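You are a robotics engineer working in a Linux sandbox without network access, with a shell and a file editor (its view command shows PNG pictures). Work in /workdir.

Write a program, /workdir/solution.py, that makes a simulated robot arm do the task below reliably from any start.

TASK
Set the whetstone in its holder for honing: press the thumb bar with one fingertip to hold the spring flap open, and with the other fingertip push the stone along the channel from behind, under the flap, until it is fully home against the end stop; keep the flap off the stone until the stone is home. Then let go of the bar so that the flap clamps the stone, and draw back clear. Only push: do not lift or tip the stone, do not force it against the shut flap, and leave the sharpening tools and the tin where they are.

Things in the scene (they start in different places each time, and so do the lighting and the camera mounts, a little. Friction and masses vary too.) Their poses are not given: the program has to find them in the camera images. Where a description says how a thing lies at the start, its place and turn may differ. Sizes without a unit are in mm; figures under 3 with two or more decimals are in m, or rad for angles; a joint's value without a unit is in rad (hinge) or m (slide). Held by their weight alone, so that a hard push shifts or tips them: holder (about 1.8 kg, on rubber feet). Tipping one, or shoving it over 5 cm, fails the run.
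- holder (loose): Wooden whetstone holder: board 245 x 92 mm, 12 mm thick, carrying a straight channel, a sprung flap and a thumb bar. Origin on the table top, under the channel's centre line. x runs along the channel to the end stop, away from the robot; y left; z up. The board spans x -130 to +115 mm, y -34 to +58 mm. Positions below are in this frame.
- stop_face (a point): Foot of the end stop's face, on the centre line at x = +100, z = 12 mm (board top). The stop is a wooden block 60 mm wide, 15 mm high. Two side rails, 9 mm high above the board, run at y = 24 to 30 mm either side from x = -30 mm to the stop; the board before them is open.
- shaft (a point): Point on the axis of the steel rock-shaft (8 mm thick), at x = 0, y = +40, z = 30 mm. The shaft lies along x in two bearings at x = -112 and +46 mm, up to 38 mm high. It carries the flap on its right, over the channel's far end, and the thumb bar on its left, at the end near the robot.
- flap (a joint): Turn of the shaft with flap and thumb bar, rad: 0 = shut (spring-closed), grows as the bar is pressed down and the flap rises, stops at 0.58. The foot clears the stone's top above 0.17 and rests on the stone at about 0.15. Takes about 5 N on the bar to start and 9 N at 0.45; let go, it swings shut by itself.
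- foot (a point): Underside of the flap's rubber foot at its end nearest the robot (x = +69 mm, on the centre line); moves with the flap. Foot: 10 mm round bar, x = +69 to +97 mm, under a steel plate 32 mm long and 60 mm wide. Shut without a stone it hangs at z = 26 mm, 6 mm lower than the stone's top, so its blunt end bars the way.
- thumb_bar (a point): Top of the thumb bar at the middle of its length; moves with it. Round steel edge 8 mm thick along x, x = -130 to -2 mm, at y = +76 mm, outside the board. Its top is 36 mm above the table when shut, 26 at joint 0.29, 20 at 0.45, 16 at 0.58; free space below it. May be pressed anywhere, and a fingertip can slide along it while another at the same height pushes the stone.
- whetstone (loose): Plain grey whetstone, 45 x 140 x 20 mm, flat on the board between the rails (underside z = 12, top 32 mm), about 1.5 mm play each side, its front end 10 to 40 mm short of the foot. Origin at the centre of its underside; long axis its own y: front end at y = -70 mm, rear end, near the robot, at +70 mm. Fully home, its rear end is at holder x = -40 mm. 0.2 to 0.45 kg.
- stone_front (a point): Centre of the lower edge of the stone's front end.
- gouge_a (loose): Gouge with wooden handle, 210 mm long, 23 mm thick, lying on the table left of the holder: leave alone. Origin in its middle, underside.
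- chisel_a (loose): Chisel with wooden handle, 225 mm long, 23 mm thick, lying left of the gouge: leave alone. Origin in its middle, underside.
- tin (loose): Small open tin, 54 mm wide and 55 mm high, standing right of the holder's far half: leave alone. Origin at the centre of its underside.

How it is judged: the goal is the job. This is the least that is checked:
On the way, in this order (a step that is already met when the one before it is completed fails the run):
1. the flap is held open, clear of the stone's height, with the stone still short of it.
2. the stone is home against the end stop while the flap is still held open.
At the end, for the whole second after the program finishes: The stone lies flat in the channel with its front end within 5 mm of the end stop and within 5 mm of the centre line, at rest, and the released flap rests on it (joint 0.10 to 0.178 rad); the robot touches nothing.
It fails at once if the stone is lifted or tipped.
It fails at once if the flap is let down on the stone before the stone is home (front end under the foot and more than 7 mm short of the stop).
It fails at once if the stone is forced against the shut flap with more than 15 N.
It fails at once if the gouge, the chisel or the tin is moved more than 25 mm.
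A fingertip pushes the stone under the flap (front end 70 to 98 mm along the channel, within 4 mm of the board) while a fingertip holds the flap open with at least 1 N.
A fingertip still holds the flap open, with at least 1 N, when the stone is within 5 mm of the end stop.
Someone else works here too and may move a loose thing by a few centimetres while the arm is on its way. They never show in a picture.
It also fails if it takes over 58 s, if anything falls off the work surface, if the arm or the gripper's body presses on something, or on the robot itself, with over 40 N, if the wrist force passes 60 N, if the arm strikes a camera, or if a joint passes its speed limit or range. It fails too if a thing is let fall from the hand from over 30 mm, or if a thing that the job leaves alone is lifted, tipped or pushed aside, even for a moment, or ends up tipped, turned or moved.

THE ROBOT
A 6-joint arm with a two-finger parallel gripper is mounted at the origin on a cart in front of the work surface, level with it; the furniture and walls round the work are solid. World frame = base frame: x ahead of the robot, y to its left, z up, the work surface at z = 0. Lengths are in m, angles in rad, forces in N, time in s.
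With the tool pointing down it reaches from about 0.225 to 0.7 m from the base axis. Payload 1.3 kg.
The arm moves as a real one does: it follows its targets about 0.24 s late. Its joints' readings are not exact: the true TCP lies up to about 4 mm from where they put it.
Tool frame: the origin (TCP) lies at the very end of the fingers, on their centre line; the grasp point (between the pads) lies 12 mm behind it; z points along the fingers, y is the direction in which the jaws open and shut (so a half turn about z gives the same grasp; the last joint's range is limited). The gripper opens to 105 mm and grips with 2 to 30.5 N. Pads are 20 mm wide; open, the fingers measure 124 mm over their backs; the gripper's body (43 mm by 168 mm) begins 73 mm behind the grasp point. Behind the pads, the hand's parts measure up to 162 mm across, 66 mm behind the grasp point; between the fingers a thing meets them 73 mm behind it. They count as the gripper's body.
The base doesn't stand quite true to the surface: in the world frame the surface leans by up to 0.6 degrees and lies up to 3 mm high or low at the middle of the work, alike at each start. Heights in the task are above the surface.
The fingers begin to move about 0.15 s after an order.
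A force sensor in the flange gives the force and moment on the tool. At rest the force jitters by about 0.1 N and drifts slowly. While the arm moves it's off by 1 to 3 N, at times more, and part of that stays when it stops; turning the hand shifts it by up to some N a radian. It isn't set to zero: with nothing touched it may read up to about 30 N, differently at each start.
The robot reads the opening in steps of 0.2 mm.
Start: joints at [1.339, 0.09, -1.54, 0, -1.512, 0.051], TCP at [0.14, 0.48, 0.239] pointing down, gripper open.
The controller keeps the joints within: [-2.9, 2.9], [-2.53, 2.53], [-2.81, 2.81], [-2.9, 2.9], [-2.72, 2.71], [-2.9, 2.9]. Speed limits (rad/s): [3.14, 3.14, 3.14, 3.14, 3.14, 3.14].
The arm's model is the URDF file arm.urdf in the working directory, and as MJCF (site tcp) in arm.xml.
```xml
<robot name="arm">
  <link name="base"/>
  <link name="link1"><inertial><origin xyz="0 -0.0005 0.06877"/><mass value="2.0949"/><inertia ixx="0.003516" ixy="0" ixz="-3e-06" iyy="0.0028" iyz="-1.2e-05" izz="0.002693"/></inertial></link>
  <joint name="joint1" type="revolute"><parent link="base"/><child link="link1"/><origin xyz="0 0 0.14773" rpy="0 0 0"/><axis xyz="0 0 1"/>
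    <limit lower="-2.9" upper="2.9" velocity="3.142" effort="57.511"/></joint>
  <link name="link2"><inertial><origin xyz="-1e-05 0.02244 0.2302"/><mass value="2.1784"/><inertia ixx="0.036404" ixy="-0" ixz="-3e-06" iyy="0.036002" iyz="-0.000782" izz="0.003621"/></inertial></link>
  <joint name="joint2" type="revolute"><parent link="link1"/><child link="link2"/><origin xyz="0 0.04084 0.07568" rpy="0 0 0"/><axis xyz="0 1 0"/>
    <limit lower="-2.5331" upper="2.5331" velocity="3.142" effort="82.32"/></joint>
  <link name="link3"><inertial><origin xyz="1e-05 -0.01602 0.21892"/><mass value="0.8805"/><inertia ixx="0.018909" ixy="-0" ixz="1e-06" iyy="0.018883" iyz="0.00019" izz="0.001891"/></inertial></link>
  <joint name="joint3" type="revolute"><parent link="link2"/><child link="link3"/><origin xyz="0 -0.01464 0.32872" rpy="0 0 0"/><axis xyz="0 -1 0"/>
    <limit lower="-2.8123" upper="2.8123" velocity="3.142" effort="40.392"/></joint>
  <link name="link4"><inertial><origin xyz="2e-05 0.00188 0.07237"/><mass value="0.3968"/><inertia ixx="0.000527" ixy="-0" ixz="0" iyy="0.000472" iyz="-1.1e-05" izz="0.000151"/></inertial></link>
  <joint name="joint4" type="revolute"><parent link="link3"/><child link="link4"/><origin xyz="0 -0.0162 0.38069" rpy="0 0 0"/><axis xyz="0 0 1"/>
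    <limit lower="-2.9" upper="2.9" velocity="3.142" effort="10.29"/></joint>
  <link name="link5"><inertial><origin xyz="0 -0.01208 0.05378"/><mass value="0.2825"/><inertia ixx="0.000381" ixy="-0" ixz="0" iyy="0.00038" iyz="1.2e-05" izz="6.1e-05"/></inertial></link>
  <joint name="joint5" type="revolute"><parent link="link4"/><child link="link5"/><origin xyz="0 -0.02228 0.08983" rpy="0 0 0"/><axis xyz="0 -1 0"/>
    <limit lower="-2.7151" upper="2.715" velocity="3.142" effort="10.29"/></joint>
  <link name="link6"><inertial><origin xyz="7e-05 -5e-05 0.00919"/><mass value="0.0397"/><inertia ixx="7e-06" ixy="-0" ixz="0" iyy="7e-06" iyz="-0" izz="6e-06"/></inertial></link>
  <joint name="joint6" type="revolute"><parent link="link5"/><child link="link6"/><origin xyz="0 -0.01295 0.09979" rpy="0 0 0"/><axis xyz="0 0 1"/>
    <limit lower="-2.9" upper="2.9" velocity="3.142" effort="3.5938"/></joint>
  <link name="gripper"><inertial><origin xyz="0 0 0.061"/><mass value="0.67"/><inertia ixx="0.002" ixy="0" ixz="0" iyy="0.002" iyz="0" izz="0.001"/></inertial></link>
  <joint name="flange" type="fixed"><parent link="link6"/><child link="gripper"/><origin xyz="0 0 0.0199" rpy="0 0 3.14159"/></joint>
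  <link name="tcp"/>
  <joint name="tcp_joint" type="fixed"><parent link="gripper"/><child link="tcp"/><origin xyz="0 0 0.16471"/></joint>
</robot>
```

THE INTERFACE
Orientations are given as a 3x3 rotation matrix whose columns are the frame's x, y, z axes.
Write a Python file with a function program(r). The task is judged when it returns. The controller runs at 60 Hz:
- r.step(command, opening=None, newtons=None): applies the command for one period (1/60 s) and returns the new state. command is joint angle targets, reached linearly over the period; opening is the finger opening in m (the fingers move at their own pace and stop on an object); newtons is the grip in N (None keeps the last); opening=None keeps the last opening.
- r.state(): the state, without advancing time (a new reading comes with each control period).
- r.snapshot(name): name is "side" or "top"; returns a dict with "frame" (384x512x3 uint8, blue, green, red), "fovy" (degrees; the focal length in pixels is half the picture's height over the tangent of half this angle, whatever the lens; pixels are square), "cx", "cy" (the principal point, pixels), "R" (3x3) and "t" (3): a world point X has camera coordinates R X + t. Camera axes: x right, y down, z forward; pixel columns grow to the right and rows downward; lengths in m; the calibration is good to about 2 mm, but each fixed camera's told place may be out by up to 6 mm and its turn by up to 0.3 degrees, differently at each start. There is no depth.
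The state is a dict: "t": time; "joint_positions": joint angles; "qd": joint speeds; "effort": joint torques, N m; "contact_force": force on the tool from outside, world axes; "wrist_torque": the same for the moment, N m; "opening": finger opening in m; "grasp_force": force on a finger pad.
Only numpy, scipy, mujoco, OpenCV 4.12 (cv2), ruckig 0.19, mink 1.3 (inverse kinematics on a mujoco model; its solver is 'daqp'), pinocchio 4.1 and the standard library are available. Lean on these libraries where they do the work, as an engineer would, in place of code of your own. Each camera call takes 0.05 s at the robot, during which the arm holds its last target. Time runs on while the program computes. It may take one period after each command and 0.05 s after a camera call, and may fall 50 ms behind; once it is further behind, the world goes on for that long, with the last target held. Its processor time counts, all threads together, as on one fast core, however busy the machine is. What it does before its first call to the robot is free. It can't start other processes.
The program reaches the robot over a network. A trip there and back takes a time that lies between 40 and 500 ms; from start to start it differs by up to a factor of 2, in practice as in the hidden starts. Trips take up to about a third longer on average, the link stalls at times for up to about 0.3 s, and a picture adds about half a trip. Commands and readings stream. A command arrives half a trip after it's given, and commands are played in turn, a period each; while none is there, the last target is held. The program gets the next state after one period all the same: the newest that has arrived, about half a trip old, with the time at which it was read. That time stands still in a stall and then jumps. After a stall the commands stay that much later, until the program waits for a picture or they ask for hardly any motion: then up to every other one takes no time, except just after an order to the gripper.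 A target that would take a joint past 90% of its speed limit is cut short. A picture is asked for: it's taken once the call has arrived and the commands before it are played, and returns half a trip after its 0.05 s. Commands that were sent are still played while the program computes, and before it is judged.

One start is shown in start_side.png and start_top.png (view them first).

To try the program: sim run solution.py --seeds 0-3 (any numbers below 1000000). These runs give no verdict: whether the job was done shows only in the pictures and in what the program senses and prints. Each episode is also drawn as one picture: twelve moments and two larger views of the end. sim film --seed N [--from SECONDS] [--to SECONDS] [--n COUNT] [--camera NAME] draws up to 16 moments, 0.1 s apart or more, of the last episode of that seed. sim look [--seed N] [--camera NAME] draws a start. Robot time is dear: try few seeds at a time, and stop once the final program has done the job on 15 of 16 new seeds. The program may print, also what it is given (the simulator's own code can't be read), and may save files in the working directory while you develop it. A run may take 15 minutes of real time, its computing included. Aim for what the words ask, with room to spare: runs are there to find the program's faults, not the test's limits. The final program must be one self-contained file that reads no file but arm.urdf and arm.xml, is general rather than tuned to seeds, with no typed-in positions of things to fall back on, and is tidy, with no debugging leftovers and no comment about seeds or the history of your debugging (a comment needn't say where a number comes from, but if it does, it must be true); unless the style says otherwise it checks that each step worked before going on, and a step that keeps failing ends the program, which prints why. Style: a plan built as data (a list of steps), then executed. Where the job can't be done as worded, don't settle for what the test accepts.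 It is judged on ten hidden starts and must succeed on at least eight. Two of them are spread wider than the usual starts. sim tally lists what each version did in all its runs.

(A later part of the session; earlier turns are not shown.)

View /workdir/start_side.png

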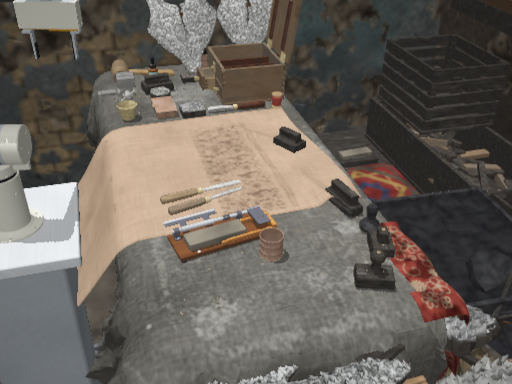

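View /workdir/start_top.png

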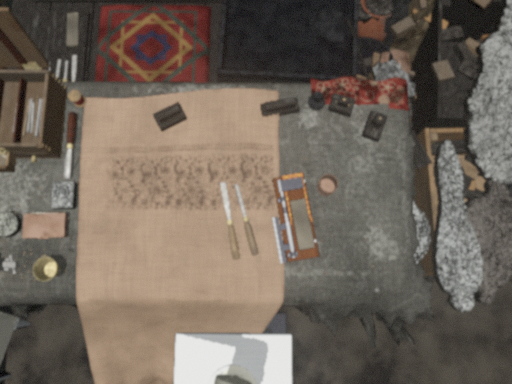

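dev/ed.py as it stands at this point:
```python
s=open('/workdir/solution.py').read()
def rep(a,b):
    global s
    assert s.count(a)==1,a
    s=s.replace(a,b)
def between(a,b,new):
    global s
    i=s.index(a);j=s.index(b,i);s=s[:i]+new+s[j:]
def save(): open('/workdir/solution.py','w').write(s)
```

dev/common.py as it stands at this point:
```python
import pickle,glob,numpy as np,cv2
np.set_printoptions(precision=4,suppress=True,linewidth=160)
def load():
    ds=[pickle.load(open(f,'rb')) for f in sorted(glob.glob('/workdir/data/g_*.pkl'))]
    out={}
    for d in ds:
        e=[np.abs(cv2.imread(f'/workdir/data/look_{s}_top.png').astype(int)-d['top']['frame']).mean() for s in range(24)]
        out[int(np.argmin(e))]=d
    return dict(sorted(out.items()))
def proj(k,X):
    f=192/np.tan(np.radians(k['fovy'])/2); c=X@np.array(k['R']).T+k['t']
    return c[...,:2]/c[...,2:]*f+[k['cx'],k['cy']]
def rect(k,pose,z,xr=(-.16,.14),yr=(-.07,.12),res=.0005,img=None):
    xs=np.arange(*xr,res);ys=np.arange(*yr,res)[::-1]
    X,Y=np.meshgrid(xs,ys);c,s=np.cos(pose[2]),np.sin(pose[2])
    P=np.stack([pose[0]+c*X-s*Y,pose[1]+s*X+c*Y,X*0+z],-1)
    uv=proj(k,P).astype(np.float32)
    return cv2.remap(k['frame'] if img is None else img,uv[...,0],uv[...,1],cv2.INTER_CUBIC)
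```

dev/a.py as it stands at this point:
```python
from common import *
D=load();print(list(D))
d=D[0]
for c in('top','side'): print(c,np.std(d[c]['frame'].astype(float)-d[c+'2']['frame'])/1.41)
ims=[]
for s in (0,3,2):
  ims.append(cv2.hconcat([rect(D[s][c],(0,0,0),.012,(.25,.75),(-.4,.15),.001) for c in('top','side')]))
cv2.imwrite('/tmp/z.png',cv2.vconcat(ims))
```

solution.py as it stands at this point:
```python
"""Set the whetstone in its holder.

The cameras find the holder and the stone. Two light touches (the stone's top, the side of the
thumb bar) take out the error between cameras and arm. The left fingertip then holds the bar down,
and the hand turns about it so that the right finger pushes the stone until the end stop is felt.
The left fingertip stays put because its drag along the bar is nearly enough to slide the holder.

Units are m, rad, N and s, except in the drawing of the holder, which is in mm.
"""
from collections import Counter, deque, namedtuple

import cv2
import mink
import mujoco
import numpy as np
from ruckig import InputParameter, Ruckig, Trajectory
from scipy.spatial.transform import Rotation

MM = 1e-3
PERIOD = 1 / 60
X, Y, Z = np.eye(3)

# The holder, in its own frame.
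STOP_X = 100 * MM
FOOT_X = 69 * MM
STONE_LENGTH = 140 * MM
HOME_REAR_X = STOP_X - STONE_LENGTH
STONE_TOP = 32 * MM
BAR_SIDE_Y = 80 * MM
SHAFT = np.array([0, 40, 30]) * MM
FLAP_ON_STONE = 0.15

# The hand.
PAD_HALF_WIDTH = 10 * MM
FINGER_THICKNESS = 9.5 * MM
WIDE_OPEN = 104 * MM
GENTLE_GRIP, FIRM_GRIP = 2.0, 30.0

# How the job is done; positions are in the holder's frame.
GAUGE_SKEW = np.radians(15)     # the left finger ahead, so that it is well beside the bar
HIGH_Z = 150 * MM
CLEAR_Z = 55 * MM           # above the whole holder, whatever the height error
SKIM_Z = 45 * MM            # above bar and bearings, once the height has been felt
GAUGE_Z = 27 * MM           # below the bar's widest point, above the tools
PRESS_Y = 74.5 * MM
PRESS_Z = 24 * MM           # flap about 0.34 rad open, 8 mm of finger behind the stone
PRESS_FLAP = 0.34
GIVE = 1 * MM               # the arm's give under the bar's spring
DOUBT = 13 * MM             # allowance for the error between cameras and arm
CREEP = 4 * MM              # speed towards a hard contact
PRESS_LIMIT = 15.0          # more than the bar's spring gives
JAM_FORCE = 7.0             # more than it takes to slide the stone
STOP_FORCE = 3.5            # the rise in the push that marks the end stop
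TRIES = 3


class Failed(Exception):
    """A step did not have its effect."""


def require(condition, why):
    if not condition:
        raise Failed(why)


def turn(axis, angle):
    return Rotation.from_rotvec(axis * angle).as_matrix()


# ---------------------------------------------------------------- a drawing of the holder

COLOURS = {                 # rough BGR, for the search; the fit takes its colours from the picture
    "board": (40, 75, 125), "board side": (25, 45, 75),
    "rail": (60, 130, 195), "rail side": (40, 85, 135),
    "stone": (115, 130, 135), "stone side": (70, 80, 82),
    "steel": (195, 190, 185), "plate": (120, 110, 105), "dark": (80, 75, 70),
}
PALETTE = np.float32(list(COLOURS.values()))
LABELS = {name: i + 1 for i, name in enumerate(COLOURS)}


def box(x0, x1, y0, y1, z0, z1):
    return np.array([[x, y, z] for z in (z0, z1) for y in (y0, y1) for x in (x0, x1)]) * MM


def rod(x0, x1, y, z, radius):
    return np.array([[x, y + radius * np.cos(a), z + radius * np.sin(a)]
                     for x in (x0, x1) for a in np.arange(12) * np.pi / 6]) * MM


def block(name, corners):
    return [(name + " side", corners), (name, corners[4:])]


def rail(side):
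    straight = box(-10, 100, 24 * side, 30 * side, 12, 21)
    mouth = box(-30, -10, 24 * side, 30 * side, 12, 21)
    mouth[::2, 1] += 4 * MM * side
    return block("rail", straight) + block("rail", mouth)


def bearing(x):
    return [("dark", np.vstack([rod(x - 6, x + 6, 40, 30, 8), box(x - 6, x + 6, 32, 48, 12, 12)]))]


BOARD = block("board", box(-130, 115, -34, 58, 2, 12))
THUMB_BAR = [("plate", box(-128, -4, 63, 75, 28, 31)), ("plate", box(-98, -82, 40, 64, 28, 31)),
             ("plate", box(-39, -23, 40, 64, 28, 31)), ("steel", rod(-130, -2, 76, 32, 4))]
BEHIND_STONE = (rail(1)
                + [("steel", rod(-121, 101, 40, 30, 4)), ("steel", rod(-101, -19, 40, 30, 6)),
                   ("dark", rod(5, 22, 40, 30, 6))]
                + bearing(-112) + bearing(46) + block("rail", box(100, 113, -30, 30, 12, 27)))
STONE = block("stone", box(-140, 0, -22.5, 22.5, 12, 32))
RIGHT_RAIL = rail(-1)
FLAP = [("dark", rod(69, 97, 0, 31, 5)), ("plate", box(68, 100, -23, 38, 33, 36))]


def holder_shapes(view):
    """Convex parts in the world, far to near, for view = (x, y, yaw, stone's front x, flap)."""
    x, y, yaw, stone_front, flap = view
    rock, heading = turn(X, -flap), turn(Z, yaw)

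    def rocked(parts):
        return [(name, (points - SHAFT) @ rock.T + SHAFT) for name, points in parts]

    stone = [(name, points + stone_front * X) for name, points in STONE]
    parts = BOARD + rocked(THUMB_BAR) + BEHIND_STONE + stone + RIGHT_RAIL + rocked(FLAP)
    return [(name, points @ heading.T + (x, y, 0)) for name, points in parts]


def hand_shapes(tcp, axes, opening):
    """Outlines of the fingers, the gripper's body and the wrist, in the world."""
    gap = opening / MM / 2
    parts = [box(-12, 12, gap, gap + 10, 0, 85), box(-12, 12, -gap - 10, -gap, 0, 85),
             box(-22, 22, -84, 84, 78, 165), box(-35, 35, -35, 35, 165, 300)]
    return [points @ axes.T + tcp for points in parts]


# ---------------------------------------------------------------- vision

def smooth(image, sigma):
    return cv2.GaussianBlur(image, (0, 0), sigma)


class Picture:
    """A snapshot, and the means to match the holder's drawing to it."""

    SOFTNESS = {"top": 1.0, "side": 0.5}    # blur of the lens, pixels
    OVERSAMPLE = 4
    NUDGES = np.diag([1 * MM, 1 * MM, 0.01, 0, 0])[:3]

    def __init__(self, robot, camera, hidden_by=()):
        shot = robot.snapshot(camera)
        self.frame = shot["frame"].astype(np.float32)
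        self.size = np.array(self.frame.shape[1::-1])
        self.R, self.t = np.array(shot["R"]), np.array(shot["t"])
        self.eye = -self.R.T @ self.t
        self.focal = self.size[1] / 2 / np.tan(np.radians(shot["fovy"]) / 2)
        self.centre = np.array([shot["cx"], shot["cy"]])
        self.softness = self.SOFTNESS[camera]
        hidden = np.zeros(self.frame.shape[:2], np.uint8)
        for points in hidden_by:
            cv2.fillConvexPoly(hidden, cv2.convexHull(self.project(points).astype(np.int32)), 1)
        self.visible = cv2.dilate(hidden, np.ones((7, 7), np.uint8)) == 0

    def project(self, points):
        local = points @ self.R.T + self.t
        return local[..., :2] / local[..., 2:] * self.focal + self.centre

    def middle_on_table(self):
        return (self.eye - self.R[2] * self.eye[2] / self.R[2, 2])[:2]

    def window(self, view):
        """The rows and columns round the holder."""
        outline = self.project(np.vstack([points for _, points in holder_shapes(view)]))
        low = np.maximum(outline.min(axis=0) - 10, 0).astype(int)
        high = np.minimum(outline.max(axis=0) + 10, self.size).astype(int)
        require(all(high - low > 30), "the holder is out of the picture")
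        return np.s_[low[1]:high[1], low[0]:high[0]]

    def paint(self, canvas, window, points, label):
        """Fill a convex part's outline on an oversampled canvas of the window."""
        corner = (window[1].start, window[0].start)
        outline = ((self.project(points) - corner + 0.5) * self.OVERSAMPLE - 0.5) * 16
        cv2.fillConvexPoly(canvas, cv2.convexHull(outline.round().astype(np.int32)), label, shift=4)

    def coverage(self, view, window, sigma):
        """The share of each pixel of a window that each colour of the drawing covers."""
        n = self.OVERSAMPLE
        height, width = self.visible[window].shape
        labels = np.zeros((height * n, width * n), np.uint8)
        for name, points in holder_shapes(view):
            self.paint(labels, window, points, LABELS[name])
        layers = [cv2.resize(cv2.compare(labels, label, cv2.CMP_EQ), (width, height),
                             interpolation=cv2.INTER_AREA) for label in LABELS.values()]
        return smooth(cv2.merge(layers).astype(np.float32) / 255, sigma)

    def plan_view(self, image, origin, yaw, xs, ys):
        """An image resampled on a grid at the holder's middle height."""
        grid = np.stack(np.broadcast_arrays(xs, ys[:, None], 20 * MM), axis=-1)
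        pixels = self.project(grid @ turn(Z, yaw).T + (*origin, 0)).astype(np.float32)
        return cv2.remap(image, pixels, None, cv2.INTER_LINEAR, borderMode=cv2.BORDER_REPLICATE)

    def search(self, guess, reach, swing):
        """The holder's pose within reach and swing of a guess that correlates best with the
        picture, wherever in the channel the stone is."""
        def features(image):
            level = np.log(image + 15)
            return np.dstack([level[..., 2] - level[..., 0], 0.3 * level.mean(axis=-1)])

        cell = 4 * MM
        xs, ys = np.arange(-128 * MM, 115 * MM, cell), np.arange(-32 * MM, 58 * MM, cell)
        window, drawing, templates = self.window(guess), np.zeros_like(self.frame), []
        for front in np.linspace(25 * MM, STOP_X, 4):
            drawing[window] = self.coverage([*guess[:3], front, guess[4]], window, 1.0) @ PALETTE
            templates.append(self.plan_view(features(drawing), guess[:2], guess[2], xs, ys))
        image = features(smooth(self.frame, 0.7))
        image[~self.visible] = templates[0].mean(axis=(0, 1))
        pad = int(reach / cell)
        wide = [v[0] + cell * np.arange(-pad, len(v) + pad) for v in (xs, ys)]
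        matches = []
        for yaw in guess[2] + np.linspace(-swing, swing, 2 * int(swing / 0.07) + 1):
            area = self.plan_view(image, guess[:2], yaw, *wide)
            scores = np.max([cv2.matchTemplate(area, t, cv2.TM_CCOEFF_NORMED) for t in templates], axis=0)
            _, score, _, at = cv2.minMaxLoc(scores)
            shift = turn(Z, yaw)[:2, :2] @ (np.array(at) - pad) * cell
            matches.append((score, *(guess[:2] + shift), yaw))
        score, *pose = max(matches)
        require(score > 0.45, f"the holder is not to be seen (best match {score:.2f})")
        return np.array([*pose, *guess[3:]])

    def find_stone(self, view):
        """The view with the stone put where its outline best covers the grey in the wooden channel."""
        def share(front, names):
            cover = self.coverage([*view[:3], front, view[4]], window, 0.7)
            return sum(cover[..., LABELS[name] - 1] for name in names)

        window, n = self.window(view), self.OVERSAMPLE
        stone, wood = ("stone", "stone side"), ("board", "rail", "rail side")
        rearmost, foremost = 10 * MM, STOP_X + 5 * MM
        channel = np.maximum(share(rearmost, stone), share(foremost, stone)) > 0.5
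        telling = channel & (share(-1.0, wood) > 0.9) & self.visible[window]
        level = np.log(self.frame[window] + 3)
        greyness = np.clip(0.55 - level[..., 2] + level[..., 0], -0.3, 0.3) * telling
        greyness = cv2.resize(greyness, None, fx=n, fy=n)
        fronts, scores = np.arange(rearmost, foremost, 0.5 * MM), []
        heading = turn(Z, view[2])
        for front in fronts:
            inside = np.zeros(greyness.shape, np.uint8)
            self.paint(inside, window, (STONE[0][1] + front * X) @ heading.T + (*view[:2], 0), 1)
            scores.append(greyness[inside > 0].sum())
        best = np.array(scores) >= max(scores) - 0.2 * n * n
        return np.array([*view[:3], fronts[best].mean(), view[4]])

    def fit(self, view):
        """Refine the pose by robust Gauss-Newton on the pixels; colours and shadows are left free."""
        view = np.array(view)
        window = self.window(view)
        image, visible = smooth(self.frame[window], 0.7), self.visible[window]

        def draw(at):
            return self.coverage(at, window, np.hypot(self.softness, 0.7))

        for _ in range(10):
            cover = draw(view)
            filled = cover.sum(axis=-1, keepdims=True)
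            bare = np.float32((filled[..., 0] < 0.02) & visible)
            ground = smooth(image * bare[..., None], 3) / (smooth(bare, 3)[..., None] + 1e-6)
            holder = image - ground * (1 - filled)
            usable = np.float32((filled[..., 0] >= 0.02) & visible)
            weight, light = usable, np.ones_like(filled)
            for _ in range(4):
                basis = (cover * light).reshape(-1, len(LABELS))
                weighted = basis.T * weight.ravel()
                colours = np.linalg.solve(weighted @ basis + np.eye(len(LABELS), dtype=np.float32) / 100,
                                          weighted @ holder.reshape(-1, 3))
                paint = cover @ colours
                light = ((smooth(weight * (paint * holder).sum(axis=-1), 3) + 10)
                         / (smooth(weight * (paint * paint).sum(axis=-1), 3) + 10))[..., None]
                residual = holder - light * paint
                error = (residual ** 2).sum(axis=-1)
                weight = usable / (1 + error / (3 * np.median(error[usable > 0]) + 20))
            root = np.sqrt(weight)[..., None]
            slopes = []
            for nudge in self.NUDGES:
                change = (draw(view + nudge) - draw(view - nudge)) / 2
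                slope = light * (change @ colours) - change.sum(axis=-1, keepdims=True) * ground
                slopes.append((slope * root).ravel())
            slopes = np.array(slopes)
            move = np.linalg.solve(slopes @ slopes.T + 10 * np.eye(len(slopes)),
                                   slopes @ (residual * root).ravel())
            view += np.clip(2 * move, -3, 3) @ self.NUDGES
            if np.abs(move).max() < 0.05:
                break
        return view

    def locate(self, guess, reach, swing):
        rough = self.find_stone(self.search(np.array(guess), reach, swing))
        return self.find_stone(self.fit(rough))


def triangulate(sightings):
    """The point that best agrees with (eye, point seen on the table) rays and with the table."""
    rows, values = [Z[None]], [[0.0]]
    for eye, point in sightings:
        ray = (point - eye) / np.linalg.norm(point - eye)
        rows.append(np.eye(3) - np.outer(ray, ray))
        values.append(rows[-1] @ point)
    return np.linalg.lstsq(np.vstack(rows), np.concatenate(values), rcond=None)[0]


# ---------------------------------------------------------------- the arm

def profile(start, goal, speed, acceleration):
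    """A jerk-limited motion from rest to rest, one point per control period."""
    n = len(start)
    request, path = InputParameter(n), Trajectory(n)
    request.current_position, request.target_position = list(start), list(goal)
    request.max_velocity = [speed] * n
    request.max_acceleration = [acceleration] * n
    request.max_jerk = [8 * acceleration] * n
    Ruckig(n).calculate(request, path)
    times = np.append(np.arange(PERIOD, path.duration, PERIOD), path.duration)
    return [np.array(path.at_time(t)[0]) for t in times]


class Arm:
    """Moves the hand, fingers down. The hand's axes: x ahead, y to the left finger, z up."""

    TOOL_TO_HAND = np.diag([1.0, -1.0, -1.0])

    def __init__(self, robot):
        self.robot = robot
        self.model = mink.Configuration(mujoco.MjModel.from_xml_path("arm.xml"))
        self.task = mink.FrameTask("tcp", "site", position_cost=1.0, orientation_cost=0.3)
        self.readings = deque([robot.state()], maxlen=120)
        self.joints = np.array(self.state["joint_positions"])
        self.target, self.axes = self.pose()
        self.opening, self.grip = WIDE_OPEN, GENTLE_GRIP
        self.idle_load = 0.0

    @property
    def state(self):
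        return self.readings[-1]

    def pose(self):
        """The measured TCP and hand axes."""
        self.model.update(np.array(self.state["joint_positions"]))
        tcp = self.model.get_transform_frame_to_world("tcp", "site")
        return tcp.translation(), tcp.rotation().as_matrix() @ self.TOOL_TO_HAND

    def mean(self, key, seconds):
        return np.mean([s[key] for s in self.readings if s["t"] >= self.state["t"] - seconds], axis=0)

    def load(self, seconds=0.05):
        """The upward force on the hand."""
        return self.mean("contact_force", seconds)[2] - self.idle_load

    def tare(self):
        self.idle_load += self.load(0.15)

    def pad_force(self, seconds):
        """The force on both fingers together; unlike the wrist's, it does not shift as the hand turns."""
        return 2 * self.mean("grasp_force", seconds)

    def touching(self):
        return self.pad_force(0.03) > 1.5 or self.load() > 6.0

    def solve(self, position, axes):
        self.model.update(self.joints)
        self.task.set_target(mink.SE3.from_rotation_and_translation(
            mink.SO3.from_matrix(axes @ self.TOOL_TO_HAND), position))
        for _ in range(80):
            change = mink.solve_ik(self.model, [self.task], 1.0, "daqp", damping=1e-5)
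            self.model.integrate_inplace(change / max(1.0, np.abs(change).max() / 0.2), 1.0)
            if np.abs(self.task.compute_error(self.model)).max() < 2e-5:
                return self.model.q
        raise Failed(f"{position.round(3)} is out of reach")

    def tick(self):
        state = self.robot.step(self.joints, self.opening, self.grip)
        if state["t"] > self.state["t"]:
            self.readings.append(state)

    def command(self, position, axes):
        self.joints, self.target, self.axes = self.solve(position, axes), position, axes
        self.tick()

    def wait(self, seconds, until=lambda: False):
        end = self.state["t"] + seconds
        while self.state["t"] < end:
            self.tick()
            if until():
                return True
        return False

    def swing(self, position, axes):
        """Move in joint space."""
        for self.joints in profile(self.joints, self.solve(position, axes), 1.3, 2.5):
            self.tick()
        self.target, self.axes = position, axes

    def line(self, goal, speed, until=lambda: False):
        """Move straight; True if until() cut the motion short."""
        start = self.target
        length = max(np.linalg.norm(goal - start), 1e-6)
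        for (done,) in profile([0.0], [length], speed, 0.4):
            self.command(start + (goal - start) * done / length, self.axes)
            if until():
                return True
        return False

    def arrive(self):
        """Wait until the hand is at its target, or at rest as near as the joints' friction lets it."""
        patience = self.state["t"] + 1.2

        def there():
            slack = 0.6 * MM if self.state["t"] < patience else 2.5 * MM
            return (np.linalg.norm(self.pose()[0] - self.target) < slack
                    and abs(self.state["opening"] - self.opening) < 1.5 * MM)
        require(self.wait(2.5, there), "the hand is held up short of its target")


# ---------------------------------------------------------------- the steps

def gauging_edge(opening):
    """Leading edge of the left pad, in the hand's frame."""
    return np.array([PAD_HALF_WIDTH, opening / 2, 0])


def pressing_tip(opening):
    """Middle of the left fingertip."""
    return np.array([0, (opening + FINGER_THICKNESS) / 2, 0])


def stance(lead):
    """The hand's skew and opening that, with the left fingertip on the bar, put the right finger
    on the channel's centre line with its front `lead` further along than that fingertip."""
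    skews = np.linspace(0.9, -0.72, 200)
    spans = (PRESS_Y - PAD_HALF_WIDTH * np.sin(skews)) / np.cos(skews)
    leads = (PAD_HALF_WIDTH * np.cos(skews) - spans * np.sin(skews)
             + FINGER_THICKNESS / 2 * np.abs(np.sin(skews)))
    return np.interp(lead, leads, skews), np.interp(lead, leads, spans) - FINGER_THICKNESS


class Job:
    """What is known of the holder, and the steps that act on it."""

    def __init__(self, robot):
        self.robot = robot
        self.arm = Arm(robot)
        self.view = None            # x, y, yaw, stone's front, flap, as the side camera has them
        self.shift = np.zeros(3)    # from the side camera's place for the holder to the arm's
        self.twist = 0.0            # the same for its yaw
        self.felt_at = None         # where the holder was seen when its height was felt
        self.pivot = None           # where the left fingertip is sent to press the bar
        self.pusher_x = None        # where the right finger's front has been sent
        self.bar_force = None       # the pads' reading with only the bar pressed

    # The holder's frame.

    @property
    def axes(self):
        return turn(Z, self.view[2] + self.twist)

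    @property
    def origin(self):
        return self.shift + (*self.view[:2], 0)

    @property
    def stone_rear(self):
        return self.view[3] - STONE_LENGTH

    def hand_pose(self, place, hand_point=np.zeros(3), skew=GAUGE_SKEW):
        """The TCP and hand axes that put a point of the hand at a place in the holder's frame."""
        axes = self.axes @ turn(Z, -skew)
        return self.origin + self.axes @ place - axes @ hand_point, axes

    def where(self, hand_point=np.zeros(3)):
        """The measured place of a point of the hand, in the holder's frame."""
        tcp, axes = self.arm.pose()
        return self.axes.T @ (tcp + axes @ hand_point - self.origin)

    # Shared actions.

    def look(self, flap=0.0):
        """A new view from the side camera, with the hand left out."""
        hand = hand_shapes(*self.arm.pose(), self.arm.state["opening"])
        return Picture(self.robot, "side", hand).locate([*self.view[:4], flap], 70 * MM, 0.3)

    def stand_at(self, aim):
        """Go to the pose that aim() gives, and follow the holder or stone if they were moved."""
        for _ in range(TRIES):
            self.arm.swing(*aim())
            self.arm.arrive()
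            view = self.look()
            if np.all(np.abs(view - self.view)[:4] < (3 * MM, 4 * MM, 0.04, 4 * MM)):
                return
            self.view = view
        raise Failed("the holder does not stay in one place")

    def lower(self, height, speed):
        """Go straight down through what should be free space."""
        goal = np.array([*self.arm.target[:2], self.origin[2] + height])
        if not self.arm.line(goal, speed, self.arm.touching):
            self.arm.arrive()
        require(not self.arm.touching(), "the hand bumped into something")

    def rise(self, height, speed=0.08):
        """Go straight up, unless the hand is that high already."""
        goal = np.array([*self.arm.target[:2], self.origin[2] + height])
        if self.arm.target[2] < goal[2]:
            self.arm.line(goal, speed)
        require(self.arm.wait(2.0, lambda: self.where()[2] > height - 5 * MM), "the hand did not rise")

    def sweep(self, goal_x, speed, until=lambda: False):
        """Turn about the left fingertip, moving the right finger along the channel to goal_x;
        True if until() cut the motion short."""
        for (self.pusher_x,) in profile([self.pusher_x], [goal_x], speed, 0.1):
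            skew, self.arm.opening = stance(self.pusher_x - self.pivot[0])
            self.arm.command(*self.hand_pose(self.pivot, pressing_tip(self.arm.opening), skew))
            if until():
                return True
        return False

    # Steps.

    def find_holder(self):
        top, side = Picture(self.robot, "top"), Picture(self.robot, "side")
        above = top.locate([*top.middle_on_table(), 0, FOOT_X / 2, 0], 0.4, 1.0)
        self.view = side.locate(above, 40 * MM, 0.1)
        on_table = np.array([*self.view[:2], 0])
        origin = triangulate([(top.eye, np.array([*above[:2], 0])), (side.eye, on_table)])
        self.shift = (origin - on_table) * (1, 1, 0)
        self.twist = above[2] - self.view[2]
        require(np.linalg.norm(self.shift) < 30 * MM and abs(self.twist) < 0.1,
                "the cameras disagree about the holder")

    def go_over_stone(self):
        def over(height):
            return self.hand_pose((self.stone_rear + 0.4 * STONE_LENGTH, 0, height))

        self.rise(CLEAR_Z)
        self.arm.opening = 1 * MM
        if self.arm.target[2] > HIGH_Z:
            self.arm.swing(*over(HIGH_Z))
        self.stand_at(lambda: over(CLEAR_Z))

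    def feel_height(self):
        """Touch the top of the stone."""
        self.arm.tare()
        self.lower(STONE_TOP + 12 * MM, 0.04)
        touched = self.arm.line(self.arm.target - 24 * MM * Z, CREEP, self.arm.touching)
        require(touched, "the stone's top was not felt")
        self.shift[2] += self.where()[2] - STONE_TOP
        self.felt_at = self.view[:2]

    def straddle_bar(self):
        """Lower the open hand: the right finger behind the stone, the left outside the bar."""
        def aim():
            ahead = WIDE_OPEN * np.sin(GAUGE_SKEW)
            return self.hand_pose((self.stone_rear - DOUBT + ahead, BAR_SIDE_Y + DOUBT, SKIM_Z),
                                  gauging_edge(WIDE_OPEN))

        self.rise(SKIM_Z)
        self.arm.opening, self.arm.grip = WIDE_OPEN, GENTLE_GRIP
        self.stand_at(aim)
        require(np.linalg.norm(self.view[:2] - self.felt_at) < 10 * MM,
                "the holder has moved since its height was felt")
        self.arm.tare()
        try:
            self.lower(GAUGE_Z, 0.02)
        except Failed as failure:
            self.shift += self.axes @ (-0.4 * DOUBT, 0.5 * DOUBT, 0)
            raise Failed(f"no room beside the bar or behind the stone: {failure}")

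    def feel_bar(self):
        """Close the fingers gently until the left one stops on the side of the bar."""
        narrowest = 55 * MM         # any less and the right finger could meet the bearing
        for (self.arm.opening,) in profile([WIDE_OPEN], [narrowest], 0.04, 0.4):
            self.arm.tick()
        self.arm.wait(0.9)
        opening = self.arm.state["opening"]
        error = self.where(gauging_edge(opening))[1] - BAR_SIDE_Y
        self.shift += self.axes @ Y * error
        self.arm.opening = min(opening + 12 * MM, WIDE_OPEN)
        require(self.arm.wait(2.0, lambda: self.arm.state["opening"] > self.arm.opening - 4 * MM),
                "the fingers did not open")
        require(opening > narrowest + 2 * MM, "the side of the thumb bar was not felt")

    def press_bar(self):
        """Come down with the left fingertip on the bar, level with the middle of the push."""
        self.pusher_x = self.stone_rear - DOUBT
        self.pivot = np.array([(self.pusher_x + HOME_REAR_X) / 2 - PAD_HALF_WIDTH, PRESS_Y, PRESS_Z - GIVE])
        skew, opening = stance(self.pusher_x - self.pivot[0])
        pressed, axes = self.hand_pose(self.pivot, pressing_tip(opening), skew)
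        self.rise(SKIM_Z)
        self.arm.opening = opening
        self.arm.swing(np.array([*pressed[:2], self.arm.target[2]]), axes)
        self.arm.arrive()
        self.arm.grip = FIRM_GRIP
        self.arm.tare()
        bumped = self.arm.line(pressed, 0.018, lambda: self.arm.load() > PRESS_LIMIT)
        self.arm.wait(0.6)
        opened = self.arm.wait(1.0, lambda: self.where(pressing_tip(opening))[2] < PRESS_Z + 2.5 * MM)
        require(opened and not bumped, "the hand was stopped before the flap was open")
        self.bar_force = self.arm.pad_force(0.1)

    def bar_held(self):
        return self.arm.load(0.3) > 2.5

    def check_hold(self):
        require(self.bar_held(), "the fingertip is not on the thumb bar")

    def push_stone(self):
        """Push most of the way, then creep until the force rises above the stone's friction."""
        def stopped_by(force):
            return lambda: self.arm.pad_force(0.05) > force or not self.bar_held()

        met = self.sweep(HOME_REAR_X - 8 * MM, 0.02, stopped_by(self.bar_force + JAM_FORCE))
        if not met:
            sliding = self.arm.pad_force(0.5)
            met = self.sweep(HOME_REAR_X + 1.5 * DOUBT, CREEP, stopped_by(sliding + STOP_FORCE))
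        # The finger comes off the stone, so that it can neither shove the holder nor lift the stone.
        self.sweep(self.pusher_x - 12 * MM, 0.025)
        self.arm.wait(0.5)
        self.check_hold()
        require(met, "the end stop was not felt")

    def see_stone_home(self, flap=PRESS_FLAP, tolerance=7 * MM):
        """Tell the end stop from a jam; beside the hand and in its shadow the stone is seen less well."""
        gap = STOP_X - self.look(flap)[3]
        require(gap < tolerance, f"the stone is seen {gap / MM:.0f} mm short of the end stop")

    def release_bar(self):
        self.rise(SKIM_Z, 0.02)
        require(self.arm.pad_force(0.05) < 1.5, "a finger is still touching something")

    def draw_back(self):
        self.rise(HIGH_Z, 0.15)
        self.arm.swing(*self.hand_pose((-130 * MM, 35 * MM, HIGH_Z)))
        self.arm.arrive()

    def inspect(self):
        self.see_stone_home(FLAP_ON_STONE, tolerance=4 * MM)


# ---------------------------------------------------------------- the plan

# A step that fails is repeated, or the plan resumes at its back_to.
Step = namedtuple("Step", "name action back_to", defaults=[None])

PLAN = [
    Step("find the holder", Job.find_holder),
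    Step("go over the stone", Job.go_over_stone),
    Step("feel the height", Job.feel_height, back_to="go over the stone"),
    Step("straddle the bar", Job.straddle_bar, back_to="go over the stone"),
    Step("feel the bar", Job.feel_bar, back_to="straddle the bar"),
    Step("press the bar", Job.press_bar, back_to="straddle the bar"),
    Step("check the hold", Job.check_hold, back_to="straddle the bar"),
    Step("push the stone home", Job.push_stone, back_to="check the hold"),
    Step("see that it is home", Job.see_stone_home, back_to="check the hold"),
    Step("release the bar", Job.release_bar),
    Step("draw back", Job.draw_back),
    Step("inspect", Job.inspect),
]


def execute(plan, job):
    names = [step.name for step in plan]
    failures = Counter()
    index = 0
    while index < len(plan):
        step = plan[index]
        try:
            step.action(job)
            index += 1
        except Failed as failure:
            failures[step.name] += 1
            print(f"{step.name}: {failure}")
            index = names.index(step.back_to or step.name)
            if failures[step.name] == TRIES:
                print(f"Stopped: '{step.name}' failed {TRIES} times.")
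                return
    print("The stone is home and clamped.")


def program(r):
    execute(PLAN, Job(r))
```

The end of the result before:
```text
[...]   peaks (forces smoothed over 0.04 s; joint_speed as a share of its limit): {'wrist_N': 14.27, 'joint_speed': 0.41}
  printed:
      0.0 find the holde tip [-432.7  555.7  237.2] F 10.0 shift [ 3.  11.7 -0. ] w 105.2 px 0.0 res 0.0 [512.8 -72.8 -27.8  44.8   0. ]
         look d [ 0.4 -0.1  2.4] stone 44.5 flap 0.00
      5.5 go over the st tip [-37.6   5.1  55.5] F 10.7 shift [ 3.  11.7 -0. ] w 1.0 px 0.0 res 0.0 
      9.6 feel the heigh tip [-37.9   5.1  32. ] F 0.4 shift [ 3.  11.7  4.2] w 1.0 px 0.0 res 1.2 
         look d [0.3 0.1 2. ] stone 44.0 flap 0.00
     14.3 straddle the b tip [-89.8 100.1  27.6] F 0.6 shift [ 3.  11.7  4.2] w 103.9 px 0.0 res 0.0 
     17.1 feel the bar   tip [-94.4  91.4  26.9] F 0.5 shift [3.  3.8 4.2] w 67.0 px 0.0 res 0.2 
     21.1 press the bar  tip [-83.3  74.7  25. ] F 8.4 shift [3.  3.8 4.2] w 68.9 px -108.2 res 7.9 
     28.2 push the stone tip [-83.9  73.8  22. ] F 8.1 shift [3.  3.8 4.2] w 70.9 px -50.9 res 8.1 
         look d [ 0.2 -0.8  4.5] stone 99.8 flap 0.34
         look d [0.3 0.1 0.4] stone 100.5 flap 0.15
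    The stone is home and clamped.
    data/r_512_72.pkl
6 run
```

```bash
cd /workdir/dev; python3 - <<'E'
from ed import *
rep('''    def straddle_bar(self):
        """Lower the open hand: the right finger behind the stone, the left outside the bar."""
''','''    def go_behind_stone(self):
        """Hold the open hand with the right finger behind the stone and the left outside the bar."""
''')
rep('''was felt")
        self.arm.tare()
''','''was felt")

    def straddle_bar(self):
        self.arm.tare()
''')
rep('''    Step("straddle the bar", Job.straddle_bar, back_to="go over the stone"),''','''    Step("go behind the stone", Job.go_behind_stone, back_to="go over the stone"),
    Step("straddle the bar", Job.straddle_bar, back_to="go behind the stone"),''')
import ed
ed.s=ed.s.replace('back_to="straddle the bar"','back_to="go behind the stone"')
rep("(-0.4 * DOUBT, 0.5 * DOUBT, 0)","(-0.4 * DOUBT, 0.8 * DOUBT, 0)")
save()
E
python3 - <<'E'
from common import *
ims=[]
for f in sorted(glob.glob('../data/r_*')):
  L,SH,FR=pickle.load(open(f,'rb'))
  S=[s for s in SH if s[1]=='side'];c=proj(S[0][2],FR[0][1]).astype(int)
  a,b=[s[2]['frame'][c[1]-70:c[1]+50,c[0]-70:c[0]+80] for s in (S[0],S[-1])]
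  ims.append(cv2.resize(cv2.vconcat([a,b,cv2.absdiff(a,b)*2]),None,fx=2,fy=2))
cv2.imwrite('/tmp/z.png',cv2.hconcat(ims))
E
cd ..; cat > dev/inject.py <<'E'

_f=Job.find_holder
def _g(j):
    _f(j); j.shift+=j.axes@np.array([0,-.008,0]); j.view=j.view+[.03,-.025,.15,-.02,0]
PLAN[0]=PLAN[0]._replace(action=_g)
E
cat solution.py dev/inject.py dev/tail.py > injected.py; sim run injected.py --seeds 100 | cut -c1-165
```

View /tmp/z.png

```text
seed 100: ran (47.05 s, 3.92 s of it while the program computed)
  peaks (forces smoothed over 0.04 s; joint_speed as a share of its limit): {'wrist_N': 12.38, 'joint_speed': 0.41}
  printed:
      0.0 find the holde tip [-591.8  694.5  237.2] F -10.1 shift [ -1.2 -10.4   0. ] w 105.2 px 0.0 res 0.0 [ 586.6 -256.6 -139.9   38.8    0. ]
         look d [ -30.1   25.3 -155.6] stone 58.8 flap 0.00
         look d [ 0.  -0.7 12.6] stone 58.5 flap 0.00
      7.7 go over the st tip [-23.8   4.6  54.7] F -10.0 shift [ -1.2 -10.4   0. ] w 1.0 px 0.0 res 0.0 
     11.9 feel the heigh tip [-23.9   5.1  32. ] F 1.0 shift [ -1.2 -10.4   4. ] w 1.0 px 0.0 res 1.0 
         look d [-0.1 -0.7 20.2] stone 58.5 flap 0.00
     14.4 go behind the  tip [-75.3  99.8  45.1] F 0.1 shift [ -1.2 -10.4   4. ] w 103.9 px 0.0 res 0.0 
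     17.4 straddle the b tip [-70.2  91.   27.1] F 4.3 shift [-3.3  1.   4. ] w 105.2 px 0.0 res 4.0 
    straddle the bar: no room beside the bar or behind the stone: the hand bumped into something
         look d [-0.2 -0.6 20.4] stone 58.5 flap 0.00
     19.4 go behind the  tip [-75.4  99.8  45.3] F -0.1 shift [-3.3  1.   4. ] w 103.9 px 0.0 res 0.0 
     21.8 straddle the b tip [-75.8 100.1  27.4] F 0.4 shift [-3.3  1.   4. ] w 103.9 px 0.0 res 0.0 
     24.6 feel the bar   tip [-77.5  91.   26.9] F 0.2 shift [-2.3  4.8  4. ] w 89.8 px 0.0 res 1.0 
     29.2 press the bar  tip [-76.8  74.6  25.1] F 8.4 shift [-2.3  4.8  4. ] w 66.7 px -94.2 res 7.7 
     29.2 check the hold tip [-76.8  74.6  25.1] F 8.4 shift [-2.3  4.8  4. ] w 66.7 px -94.2 res 7.7 
     38.6 push the stone tip [-77.   73.8  21.9] F 8.7 shift [-2.3  4.8  4. ] w 73.2 px -38.8 res 8.1 
         look d [-0.1 -0.8 20.4] stone 99.8 flap 0.34
     38.6 see that it is tip [-77.   73.8  21.9] F 8.7 shift [-2.3  4.8  4. ] w 73.2 px -38.8 res 8.1 
     41.1 release the ba tip [-78.3  73.9  40.5] F 0.0 shift [-2.3  4.8  4. ] w 72.9 px -38.8 res 0.0 
     44.6 draw back      tip [-119.1   75.2  150.2] F 0.6 shift [-2.3  4.8  4. ] w 72.9 px -38.8 res 0.0 
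         look d [-0.2 -0.3  7.4] stone 100.8 flap 0.15
     44.6 inspect        tip [-119.1   75.2  150.2] F 0.6 shift [-2.3  4.8  4. ] w 72.9 px -38.8 res 0.0 
    The stone is home and clamped.
    data/r_556_231.pkl
seed 100 drawn, picture: /workdir/pics/film_25_100.png
1 run
```

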